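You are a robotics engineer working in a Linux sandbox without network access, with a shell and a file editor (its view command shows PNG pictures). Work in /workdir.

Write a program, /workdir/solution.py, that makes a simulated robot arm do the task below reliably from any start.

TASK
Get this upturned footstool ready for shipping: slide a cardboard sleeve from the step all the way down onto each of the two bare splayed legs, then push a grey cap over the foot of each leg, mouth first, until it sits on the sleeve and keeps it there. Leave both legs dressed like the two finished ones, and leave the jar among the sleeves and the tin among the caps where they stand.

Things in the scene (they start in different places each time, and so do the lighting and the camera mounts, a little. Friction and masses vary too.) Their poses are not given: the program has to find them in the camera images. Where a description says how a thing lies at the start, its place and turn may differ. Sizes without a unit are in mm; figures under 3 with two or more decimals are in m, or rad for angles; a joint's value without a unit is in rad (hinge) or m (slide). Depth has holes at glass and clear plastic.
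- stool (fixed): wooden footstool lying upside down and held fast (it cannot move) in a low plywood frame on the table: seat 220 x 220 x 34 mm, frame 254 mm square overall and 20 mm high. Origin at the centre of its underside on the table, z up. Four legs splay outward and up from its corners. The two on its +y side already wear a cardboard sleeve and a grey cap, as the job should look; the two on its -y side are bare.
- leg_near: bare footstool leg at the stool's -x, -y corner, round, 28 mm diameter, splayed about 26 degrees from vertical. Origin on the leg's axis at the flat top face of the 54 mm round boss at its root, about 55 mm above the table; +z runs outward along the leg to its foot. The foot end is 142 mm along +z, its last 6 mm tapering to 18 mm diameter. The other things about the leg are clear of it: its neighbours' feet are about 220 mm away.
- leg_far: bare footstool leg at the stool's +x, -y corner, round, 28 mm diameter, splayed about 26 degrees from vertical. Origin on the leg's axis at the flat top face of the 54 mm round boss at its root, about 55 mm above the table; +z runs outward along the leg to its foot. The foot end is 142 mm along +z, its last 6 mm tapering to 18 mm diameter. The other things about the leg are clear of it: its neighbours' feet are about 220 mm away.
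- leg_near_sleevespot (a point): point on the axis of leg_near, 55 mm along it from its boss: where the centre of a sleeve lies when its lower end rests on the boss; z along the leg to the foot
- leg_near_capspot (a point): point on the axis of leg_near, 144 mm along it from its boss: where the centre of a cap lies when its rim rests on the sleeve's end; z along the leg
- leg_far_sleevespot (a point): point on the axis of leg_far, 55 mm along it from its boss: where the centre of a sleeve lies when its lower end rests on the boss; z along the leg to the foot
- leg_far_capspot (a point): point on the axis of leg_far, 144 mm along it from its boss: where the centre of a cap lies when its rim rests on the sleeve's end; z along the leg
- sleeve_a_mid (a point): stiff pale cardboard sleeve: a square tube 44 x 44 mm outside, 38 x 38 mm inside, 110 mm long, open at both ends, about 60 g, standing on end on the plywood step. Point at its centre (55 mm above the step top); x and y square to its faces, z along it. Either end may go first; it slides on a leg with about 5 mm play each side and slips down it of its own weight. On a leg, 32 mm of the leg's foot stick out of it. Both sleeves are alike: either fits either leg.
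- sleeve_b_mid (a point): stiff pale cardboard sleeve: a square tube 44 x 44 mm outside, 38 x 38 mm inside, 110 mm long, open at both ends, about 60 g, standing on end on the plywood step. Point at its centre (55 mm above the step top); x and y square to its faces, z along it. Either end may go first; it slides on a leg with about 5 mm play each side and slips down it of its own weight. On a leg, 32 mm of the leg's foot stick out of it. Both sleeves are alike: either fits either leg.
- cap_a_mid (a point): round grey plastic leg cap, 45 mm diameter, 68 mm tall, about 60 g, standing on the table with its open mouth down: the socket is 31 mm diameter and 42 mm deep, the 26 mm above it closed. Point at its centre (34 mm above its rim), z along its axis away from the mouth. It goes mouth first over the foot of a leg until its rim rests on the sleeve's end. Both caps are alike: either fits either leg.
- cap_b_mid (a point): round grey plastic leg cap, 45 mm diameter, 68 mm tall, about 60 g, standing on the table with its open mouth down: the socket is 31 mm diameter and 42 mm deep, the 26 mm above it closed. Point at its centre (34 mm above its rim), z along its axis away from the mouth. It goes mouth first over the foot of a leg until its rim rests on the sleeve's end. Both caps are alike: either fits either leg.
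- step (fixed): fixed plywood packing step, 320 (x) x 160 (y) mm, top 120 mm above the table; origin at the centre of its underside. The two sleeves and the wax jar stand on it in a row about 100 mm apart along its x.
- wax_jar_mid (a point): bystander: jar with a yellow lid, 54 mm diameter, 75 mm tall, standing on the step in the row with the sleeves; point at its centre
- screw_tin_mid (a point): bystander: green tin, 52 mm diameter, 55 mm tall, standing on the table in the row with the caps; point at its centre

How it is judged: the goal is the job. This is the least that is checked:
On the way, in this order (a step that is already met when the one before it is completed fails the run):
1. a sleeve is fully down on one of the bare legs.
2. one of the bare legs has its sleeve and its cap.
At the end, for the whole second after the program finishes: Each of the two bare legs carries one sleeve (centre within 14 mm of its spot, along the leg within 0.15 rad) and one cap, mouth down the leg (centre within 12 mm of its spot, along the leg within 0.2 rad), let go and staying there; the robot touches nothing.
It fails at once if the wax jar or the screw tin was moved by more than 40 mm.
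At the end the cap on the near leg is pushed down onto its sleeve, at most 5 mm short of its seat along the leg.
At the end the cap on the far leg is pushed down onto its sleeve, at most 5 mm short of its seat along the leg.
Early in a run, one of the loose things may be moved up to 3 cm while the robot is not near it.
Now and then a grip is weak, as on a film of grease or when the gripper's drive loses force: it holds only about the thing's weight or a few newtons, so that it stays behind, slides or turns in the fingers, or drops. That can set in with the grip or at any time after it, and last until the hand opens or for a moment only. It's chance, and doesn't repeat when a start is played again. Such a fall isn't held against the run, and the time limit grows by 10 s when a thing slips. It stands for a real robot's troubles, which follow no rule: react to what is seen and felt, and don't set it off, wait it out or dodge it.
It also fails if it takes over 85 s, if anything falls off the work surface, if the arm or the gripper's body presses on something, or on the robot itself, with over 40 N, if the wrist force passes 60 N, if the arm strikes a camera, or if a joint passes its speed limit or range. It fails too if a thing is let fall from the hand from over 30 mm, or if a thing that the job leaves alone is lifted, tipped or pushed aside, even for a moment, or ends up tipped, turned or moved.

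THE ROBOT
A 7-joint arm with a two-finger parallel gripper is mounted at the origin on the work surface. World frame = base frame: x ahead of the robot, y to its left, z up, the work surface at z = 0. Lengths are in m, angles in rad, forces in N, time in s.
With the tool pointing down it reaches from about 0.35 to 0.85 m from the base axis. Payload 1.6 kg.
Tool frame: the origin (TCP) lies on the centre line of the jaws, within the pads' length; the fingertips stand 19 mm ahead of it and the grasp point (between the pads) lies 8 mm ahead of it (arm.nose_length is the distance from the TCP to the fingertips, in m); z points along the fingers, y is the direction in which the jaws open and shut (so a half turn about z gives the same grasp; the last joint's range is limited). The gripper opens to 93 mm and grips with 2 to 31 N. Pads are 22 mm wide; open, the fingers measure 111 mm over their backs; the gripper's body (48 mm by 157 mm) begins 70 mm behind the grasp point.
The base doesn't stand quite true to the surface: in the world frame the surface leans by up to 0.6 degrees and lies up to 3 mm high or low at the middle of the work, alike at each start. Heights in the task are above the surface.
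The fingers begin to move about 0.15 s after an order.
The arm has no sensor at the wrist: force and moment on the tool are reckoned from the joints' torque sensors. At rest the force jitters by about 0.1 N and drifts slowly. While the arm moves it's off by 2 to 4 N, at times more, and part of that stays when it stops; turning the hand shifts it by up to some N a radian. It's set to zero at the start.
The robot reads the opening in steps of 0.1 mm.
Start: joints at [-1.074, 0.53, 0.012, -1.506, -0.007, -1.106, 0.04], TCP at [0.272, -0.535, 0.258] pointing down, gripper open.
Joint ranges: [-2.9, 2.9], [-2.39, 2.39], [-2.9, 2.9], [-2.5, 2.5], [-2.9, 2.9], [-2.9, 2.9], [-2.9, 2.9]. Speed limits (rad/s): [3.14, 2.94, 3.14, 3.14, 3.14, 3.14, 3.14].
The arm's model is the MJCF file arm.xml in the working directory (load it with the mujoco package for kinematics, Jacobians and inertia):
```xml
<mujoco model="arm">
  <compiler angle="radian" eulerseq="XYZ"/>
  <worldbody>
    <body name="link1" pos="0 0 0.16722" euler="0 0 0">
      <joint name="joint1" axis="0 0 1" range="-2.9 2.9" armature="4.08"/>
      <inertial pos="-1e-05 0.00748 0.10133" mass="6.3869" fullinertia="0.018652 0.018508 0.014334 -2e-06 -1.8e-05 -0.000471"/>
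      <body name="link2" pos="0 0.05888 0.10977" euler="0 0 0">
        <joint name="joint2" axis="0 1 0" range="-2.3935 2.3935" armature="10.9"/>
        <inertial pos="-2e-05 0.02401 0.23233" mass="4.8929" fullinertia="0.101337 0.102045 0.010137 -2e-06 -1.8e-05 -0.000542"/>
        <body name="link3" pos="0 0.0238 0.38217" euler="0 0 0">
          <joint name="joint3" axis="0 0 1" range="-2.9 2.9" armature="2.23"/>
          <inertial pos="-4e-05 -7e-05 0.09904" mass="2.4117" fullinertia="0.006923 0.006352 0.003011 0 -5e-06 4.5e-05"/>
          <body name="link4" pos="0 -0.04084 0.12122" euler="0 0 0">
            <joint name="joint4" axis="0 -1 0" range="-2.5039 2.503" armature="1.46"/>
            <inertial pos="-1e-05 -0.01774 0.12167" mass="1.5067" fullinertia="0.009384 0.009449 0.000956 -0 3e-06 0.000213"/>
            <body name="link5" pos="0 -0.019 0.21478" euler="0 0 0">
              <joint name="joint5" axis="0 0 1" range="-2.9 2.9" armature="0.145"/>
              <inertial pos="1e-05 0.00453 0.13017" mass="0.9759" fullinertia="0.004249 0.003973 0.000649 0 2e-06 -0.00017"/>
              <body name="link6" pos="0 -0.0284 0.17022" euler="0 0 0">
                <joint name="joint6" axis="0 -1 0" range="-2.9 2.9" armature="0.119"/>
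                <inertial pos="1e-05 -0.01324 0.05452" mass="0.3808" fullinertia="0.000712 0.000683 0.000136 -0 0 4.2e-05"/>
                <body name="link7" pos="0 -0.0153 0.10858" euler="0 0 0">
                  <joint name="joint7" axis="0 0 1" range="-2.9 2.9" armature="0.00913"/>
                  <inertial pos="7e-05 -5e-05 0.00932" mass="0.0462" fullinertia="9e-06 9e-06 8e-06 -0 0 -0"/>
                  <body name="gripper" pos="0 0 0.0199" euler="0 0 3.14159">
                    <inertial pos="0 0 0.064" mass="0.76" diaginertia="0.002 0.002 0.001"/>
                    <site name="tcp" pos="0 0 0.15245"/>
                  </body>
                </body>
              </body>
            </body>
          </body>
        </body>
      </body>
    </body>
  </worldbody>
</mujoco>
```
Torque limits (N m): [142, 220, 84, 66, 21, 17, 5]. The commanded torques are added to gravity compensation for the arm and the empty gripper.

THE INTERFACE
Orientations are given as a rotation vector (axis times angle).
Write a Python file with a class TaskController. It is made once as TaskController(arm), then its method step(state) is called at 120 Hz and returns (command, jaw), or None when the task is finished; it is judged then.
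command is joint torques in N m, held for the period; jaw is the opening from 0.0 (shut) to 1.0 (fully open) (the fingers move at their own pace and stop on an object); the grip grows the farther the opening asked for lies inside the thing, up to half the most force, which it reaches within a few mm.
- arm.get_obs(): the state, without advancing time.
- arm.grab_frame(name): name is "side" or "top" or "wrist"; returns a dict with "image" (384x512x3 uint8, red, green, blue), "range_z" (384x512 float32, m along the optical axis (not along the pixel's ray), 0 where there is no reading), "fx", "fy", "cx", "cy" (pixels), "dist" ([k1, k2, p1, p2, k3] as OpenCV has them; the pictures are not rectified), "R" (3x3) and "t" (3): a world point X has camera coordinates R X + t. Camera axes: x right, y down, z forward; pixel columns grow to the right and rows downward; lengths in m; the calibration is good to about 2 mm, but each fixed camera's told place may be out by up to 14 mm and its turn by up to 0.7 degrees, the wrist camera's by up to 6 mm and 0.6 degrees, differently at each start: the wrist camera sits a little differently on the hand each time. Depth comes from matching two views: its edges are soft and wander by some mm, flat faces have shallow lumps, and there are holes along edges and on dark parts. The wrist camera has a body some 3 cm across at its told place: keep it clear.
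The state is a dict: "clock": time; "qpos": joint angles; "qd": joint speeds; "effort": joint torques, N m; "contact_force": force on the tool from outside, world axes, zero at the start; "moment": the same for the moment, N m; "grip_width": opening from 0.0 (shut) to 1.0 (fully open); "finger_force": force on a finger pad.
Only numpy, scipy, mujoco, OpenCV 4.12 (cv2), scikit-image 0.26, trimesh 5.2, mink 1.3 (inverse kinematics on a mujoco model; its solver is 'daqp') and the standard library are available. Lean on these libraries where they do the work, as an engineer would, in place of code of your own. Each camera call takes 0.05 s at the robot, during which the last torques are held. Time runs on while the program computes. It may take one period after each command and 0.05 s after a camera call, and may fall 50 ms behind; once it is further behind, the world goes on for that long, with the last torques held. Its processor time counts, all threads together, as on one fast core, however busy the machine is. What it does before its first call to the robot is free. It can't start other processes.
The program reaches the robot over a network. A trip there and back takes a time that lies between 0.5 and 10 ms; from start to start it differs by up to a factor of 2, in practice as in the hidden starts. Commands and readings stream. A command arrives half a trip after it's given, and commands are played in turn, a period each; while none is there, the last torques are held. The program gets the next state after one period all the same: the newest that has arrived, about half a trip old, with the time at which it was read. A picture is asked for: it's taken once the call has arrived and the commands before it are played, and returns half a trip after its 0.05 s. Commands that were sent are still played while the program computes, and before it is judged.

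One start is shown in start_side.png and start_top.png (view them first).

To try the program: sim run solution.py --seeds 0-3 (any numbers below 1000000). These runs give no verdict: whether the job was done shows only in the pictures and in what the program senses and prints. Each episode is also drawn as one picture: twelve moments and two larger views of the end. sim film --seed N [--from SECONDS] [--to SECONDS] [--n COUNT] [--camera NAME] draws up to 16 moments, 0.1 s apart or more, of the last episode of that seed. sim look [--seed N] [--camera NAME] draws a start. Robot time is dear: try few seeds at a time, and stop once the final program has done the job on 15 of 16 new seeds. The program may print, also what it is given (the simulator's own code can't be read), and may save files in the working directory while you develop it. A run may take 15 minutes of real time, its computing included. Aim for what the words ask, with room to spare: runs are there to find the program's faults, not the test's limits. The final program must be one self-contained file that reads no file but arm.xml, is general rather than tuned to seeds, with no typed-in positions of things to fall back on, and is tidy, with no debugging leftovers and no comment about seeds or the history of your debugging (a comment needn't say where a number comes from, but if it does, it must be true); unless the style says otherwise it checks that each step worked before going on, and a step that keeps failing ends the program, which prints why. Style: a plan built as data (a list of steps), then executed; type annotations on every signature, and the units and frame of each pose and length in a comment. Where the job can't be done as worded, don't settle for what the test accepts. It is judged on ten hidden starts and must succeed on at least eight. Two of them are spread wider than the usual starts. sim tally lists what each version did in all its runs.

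View /workdir/start_side.png

View /workdir/start_top.png

```bash
cd /workdir; ls -la; cat arm.xml; sim --help; nproc; python -V
```

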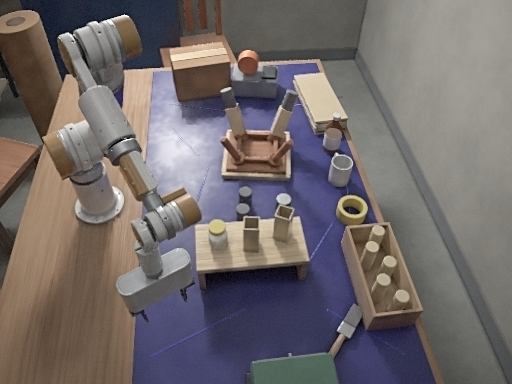

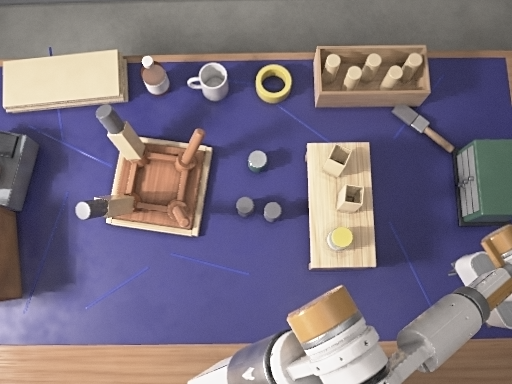

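```text
total 560
drwxr-xr-x  3 agent agent   4096 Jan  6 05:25 .
drwxr-xr-x 23 root  root    4096 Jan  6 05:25 ..
-rw-r--r--  1 agent agent   2404 Jan  1  1970 arm.xml
drwxr-xr-x  2 agent agent   4096 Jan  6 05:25 pics
-rw-r--r--  1 agent agent 280641 Jan  1  1970 start_side.png
-rw-r--r--  1 agent agent 273415 Jan  1  1970 start_top.png
<mujoco model="arm">
  <compiler angle="radian" eulerseq="XYZ"/>
  <worldbody>
    <body name="link1" pos="0 0 0.16722" euler="0 0 0">
      <joint name="joint1" axis="0 0 1" range="-2.9 2.9" armature="4.08"/>
      <inertial pos="-1e-05 0.00748 0.10133" mass="6.3869" fullinertia="0.018652 0.018508 0.014334 -2e-06 -1.8e-05 -0.000471"/>
      <body name="link2" pos="0 0.05888 0.10977" euler="0 0 0">
        <joint name="joint2" axis="0 1 0" range="-2.3935 2.3935" armature="10.9"/>
        <inertial pos="-2e-05 0.02401 0.23233" mass="4.8929" fullinertia="0.101337 0.102045 0.010137 -2e-06 -1.8e-05 -0.000542"/>
        <body name="link3" pos="0 0.0238 0.38217" euler="0 0 0">
          <joint name="joint3" axis="0 0 1" range="-2.9 2.9" armature="2.23"/>
          <inertial pos="-4e-05 -7e-05 0.09904" mass="2.4117" fullinertia="0.006923 0.006352 0.003011 0 -5e-06 4.5e-05"/>
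          <body name="link4" pos="0 -0.04084 0.12122" euler="0 0 0">
            <joint name="joint4" axis="0 -1 0" range="-2.5039 2.503" armature="1.46"/>
            <inertial pos="-1e-05 -0.01774 0.12167" mass="1.5067" fullinertia="0.009384 0.009449 0.000956 -0 3e-06 0.000213"/>
            <body name="link5" pos="0 -0.019 0.21478" euler="0 0 0">
              <joint name="joint5" axis="0 0 1" range="-2.9 2.9" armature="0.145"/>
              <inertial pos="1e-05 0.00453 0.13017" mass="0.9759" fullinertia="0.004249 0.003973 0.000649 0 2e-06 -0.00017"/>
              <body name="link6" pos="0 -0.0284 0.17022" euler="0 0 0">
                <joint name="joint6" axis="0 -1 0" range="-2.9 2.9" armature="0.119"/>
                <inertial pos="1e-05 -0.01324 0.05452" mass="0.3808" fullinertia="0.000712 0.000683 0.000136 -0 0 4.2e-05"/>
                <body name="link7" pos="0 -0.0153 0.10858" euler="0 0 0">
                  <joint name="joint7" axis="0 0 1" range="-2.9 2.9" armature="0.00913"/>
                  <inertial pos="7e-05 -5e-05 0.00932" mass="0.0462" fullinertia="9e-06 9e-06 8e-06 -0 0 -0"/>
                  <body name="gripper" pos="0 0 0.0199" euler="0 0 3.14159">
                    <inertial pos="0 0 0.064" mass="0.76" diaginertia="0.002 0.002 0.001"/>
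                    <site name="tcp" pos="0 0 0.15245"/>
                  </body>
                </body>
              </body>
            </body>
          </body>
        </body>
      </body>
    </body>
  </worldbody>
</mujoco>usage: sim [-h] {run,look,film,tally} ...

positional arguments:
  {run,look,film,tally}

options:
  -h, --help            show this help message and exit
4
Python 3.13.15
```

```bash
cd /workdir; for c in run look film tally; do sim $c --help; done; ls pics; sim tally; for s in 1 2 3; do sim look --seed $s; done; sim look --seed 1 --camera wrist; ls pics
```

```text
usage: sim run [-h] [--seeds SEEDS] [--film] program

positional arguments:
  program

options:
  -h, --help     show this help message and exit
  --seeds SEEDS
  --film
usage: sim look [-h] [--seed SEED] [--camera CAMERA]

options:
  -h, --help       show this help message and exit
  --seed SEED
  --camera CAMERA
usage: sim film [-h] [--seed SEED] [--from START] [--to STOP] [--n N]
                [--camera CAMERA]

options:
  -h, --help       show this help message and exit
  --seed SEED
  --from START
  --to STOP
  --n N
  --camera CAMERA
usage: sim tally [-h] [program]

positional arguments:
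  program

options:
  -h, --help  show this help message and exit
no runs yet
picture: /workdir/pics/look_1.png
picture: /workdir/pics/look_2.png
picture: /workdir/pics/look_3.png
picture: /workdir/pics/look_4.png
look_1.png
look_2.png
look_3.png
look_4.png
```

View /workdir/pics/look_1.png

View /workdir/pics/look_2.png

View /workdir/pics/look_3.png

View /workdir/pics/look_4.png

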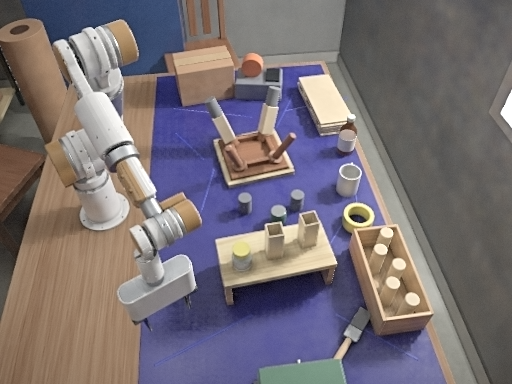

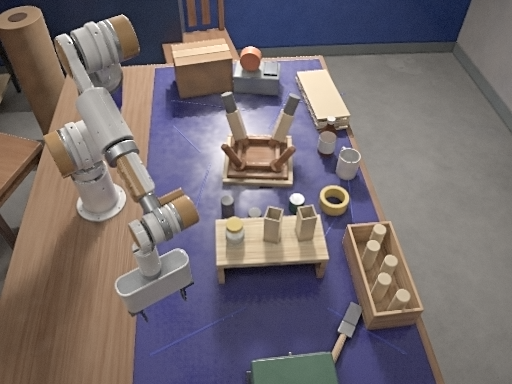

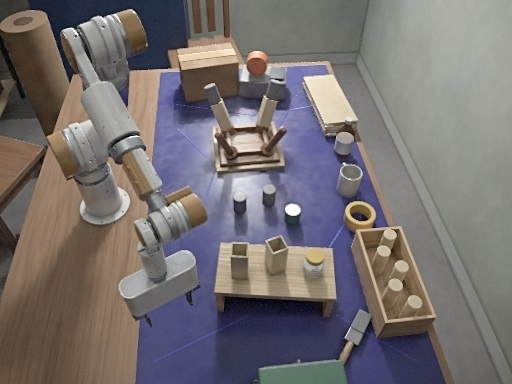

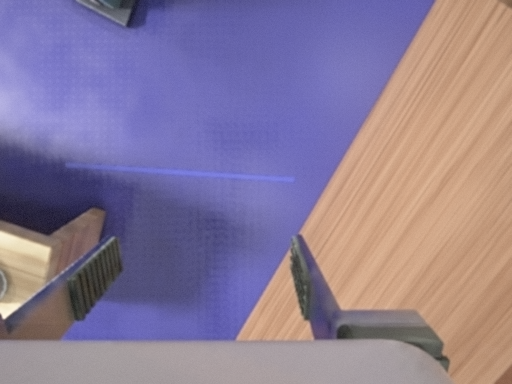

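```bash
mkdir -p /workdir/dev /workdir/data; cd /workdir; cat > dev/cap0.py <<'E'
import numpy as np, pickle, time, os, glob
class TaskController:
    def __init__(s, arm):
        s.arm=arm
        print([a for a in dir(arm) if not a.startswith('_')], arm.nose_length)
        o=arm.get_obs(); print(o)
        d={'obs':o}
        for n in ('side','top','wrist'):
            d[n]=arm.grab_frame(n)
            print(n,{k:v for k,v in d[n].items() if k not in('image','range_z')})
        print(arm.get_obs()['clock'])
        n=len(glob.glob('/workdir/data/start_*.pkl'))
        pickle.dump(d,open(f'/workdir/data/start_{n}.pkl','wb'))
        s.n=0
    def step(s,st):
        s.n+=1
        if s.n<4: print(st)
        if s.n>5: return None
        return np.zeros(7),1.0
E
time sim run dev/cap0.py --seeds 0; ls data
```

```text
seed 0: ran (1.49 s)
  peaks (forces smoothed over 0.04 s; joint_speed as a share of its limit): {'wrist_N': 0.02, 'joint_speed': 0.0}
  printed:
    ['Unreachable', 'get_obs', 'grab_frame', 'nose_length'] 0.019
    {'clock': 0.0, 'qpos': array([-1.07383129,  0.53066755,  0.01191456, -1.50614775, -0.00659335,
           -1.10618269,  0.04044845]), 'qd': array([-6.18874141e-04, -2.56542505e-04, -5.10231869e-04, -1.99882445e-05,
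            2.90546187e-04,  9.48443055e-04,  9.17685665e-05]), 'effort': array([ 1.60516939e-01, -2.93524250e+01, -1.21782572e+00,  8.58637982e+00,
           -4.05890785e-01,  1.07566130e-03,  1.09873872e-02]), 'contact_force': array([0., 0., 0.]), 'moment': array([-0.00267372, -0.00172946, -0.0040217 ]), 'finger_force': 0.0, 'grip_width': 1.0005578202102554}
    side {'fx': 430.62850791724617, 'fy': 430.62850791724617, 'cx': 251.11048649019605, 'cy': 188.11966469679567, 'dist': array([-0.09598301,  0.        ,  0.        ,  0.        ,  0.        ]), 'R': array([[ 0.99638302, -0.08491299, -0.00326587],
           [-0.06481839, -0.7346136 , -0.67538244],
           [ 0.05494959,  0.67315128, -0.73746044]]), 't': array([-0.51228901,  0.0561037 ,  1.48477634])}
    top {'fx': 521.3283903569803, 'fy': 521.3283903569803, 'cx': 250.83272285963147, 'cy': 196.58531437754567, 'dist': array([-0.05593915,  0.        ,  0.        ,  0.        ,  0.        ]), 'R': array([[-0.01297063, -0.99990003,  0.00562989],
           [-0.98327172,  0.0117315 , -0.18176659],
           [ 0.18168237, -0.00789334, -0.98332559]]), 't': array([-0.0826617 ,  0.53192189,  1.31747605])}
    wrist {'fx': 299.36570651632826, 'fy': 299.36570651632826, 'cx': 252.41167971743644, 'cy': 192.43797277595755, 'dist': array([-0.01185248,  0.        ,  0.        ,  0.        ,  0.        ]), 'R': array([[-8.91861497e-01, -4.52307856e-01, -8.21173223e-04],
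           [-4.34618654e-01,  8.56476295e-01,  2.78486951e-01],
           [-1.25258520e-01,  2.48728686e-01, -9.60439662e-01]]), 't': array([-0.02062399,  0.53884903,  0.56183652])}
    0.15
    {'clock': 0.15, 'qpos': array([-1.07381064,  0.53063456,  0.01189315, -1.50618859, -0.00656437,
           -1.10611899,  0.04039219]), 'qd': array([ 2.56811073e-04,  2.63104865e-04,  2.57351975e-04,  3.10030348e-04,
           -3.49583900e-04, -8.83128529e-05,  1.78489485e-04]), 'effort': array([ 1.70593901e-01, -2.92653184e+01, -1.21148084e+00,  8.55877595e+00,
           -3.91558465e-01, -2.27829591e-02, -3.52755235e-03]), 'contact_force': array([-0.0280274 ,  0.07951124, -0.03852348]), 'moment': array([ 0.0018895 ,  0.00198384, -0.00043105]), 'finger_force': 0.0, 'grip_width': 1.0005578202102554}
    {'clock': 0.1583, 'qpos': array([-1.07380548,  0.53070854,  0.01188165, -1.50613688, -0.00661328,
           -1.10611257,  0.04039986]), 'qd': array([-5.56430568e-04, -2.10941479e-04, -6.02117519e-04, -3.37263330e-05,
           -6.90628765e-04, -1.99141956e-04,  9.50154874e-05]), 'effort': array([ 1.81642460e-01, -2.92587336e+01, -1.18657347e+00,  8.54574362e+00,
           -4.02071556e-01, -1.04356961e-02,  9.20071876e-03]), 'contact_force': array([-0.15596947,  0.07671529, -0.14765679]), 'moment': array([0.00175904, 0.00424899, 0.00168958]), 'finger_force': 0.0, 'grip_width': 1.0005578202102554}
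    {'clock': 0.1667, 'qpos': array([-1.07381049,  0.53072524,  0.01185525, -1.50615094, -0.00660098,
           -1.10611426,  0.04039392]), 'qd': array([-4.20046712e-05, -7.41997560e-04, -3.01365876e-04, -3.66779349e-04,
            4.25624114e-05, -1.79916703e-04,  2.94979268e-04]), 'effort': array([ 1.86370855e-01, -2.92686493e+01, -1.20042298e+00,  8.55828939e+00,
           -3.94029469e-01, -5.51951212e-03, -1.13176283e-02]), 'contact_force': array([ 0.11044932, -0.00164514,  0.06193535]), 'moment': array([-0.0123119 ,  0.00975394,  0.00529576]), 'finger_force': 0.0, 'grip_width': 1.0005578202102554}
seed 0 drawn, picture: /workdir/pics/film_1_0.png
1 run
start_0.pkl

real	0m3.548s
user	0m0.027s
sys	0m0.008s
```

```bash
cd /workdir; sed -i "/print(/s/^\( *\)print(.*/\1pass/; s/if s.n<4: print(st)/pass/" dev/cap0.py; sim run dev/cap0.py --seeds 1-11 | grep -c ran; ls data
cat > dev/v0.py <<'E'
import numpy as np,pickle,cv2,mujoco
np.set_printoptions(precision=4,suppress=True)
m=mujoco.MjModel.from_xml_path('arm.xml');d=mujoco.MjData(m)
ims=[];
for i in range(12):
    D=pickle.load(open(f'data/start_{i}.pkl','rb'))
    d.qpos[:]=D['obs']['qpos'];mujoco.mj_kinematics(m,d)
    Rt=d.site_xmat[0].reshape(3,3);p=d.site_xpos[0]
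    w=D['wrist'];c=-w['R'].T@w['t']
    print(i,Rt.T@(c-p),(Rt.T@w['R'].T).ravel(), -D['top']['R'].T@D['top']['t'],-D['side']['R'].T@D['side']['t'],w['fx'],w['dist'][0])
    ims.append(D['top']['image'][...,::-1])
print(Rt)
cv2.imwrite('pics/a.png',np.vstack([np.hstack(ims[i*3:i*3+3]) for i in range(4)]))
E
python dev/v0.py
```

View /workdir/pics/a.png

```text
11
start_0.pkl
start_1.pkl
start_10.pkl
start_11.pkl
start_2.pkl
start_3.pkl
start_4.pkl
start_5.pkl
start_6.pkl
start_7.pkl
start_8.pkl
start_9.pkl
0 [ 0.0741  0.0213 -0.1328] [-0.0004 -0.9608 -0.2772  1.     -0.0002 -0.0008  0.0007 -0.2772  0.9608] [ 0.2826 -0.0785  1.3927] [ 0.4325 -1.0018  1.1312] 299.36570651632826 -0.01185247922654203
1 [ 0.0741  0.0213 -0.1328] [-0.0005 -0.9608 -0.2772  1.     -0.0003 -0.0009  0.0008 -0.2772  0.9608] [ 0.2737 -0.0516  1.4215] [ 0.4309 -0.9792  1.1696] 299.36570651632826 -0.01185247922654203
2 [ 0.0741  0.0213 -0.1328] [-0.0004 -0.9608 -0.2772  1.     -0.0002 -0.0008  0.0007 -0.2772  0.9608] [ 0.2858 -0.0679  1.4208] [ 0.4119 -0.9702  1.1356] 299.36570651632826 -0.01185247922654203
3 [ 0.0741  0.0213 -0.1328] [-0.0005 -0.9608 -0.2772  1.     -0.0002 -0.0008  0.0008 -0.2772  0.9608] [ 0.2552 -0.0648  1.4074] [ 0.4323 -0.9882  1.1465] 299.36570651632826 -0.01185247922654203
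4 [ 0.0741  0.0213 -0.1328] [-0.0005 -0.9608 -0.2772  1.     -0.0003 -0.0008  0.0007 -0.2772  0.9608] [ 0.2579 -0.0791  1.4073] [ 0.4476 -1.018   1.1614] 299.36570651632826 -0.01185247922654203
5 [ 0.0741  0.0213 -0.1328] [-0.0005 -0.9608 -0.2771  1.     -0.0003 -0.0009  0.0007 -0.2771  0.9608] [ 0.2693 -0.0556  1.3972] [ 0.411  -0.9922  1.1565] 299.36570651632826 -0.01185247922654203
6 [ 0.0741  0.0213 -0.1328] [-0.0004 -0.9608 -0.2773  1.     -0.0002 -0.0009  0.0008 -0.2773  0.9608] [ 0.293  -0.0796  1.4054] [ 0.4294 -0.9936  1.1507] 299.36570651632826 -0.01185247922654203
7 [ 0.0741  0.0213 -0.1328] [-0.0004 -0.9608 -0.2771  1.     -0.0002 -0.0008  0.0007 -0.2771  0.9608] [ 0.25   -0.0786  1.3936] [ 0.4122 -1.0014  1.1566] 299.36570651632826 -0.01185247922654203
8 [ 0.0741  0.0213 -0.1328] [-0.0004 -0.9608 -0.2773  1.     -0.0001 -0.0008  0.0007 -0.2773  0.9608] [ 0.2912 -0.0628  1.4098] [ 0.445  -1.0043  1.1754] 299.36570651632826 -0.01185247922654203
9 [ 0.0741  0.0213 -0.1327] [-0.0005 -0.9608 -0.2773  1.     -0.0003 -0.0009  0.0008 -0.2773  0.9608] [ 0.2748 -0.0636  1.416 ] [ 0.4442 -0.9826  1.1511] 299.36570651632826 -0.01185247922654203
10 [ 0.0741  0.0213 -0.1328] [-0.0004 -0.9608 -0.2772  1.     -0.0002 -0.0009  0.0008 -0.2772  0.9608] [ 0.262  -0.0757  1.4212] [ 0.4422 -1.0044  1.1824] 299.36570651632826 -0.01185247922654203
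11 [ 0.0741  0.0213 -0.1328] [-0.0005 -0.9608 -0.2772  1.     -0.0002 -0.0008  0.0007 -0.2772  0.9608] [ 0.2968 -0.0819  1.4193] [ 0.449  -0.9758  1.1753] 299.36570651632826 -0.01185247922654203
[[ 0.4527 -0.8917 -0.0005]
 [-0.8916 -0.4527  0.0013]
 [-0.0014 -0.0001 -1.    ]]
```

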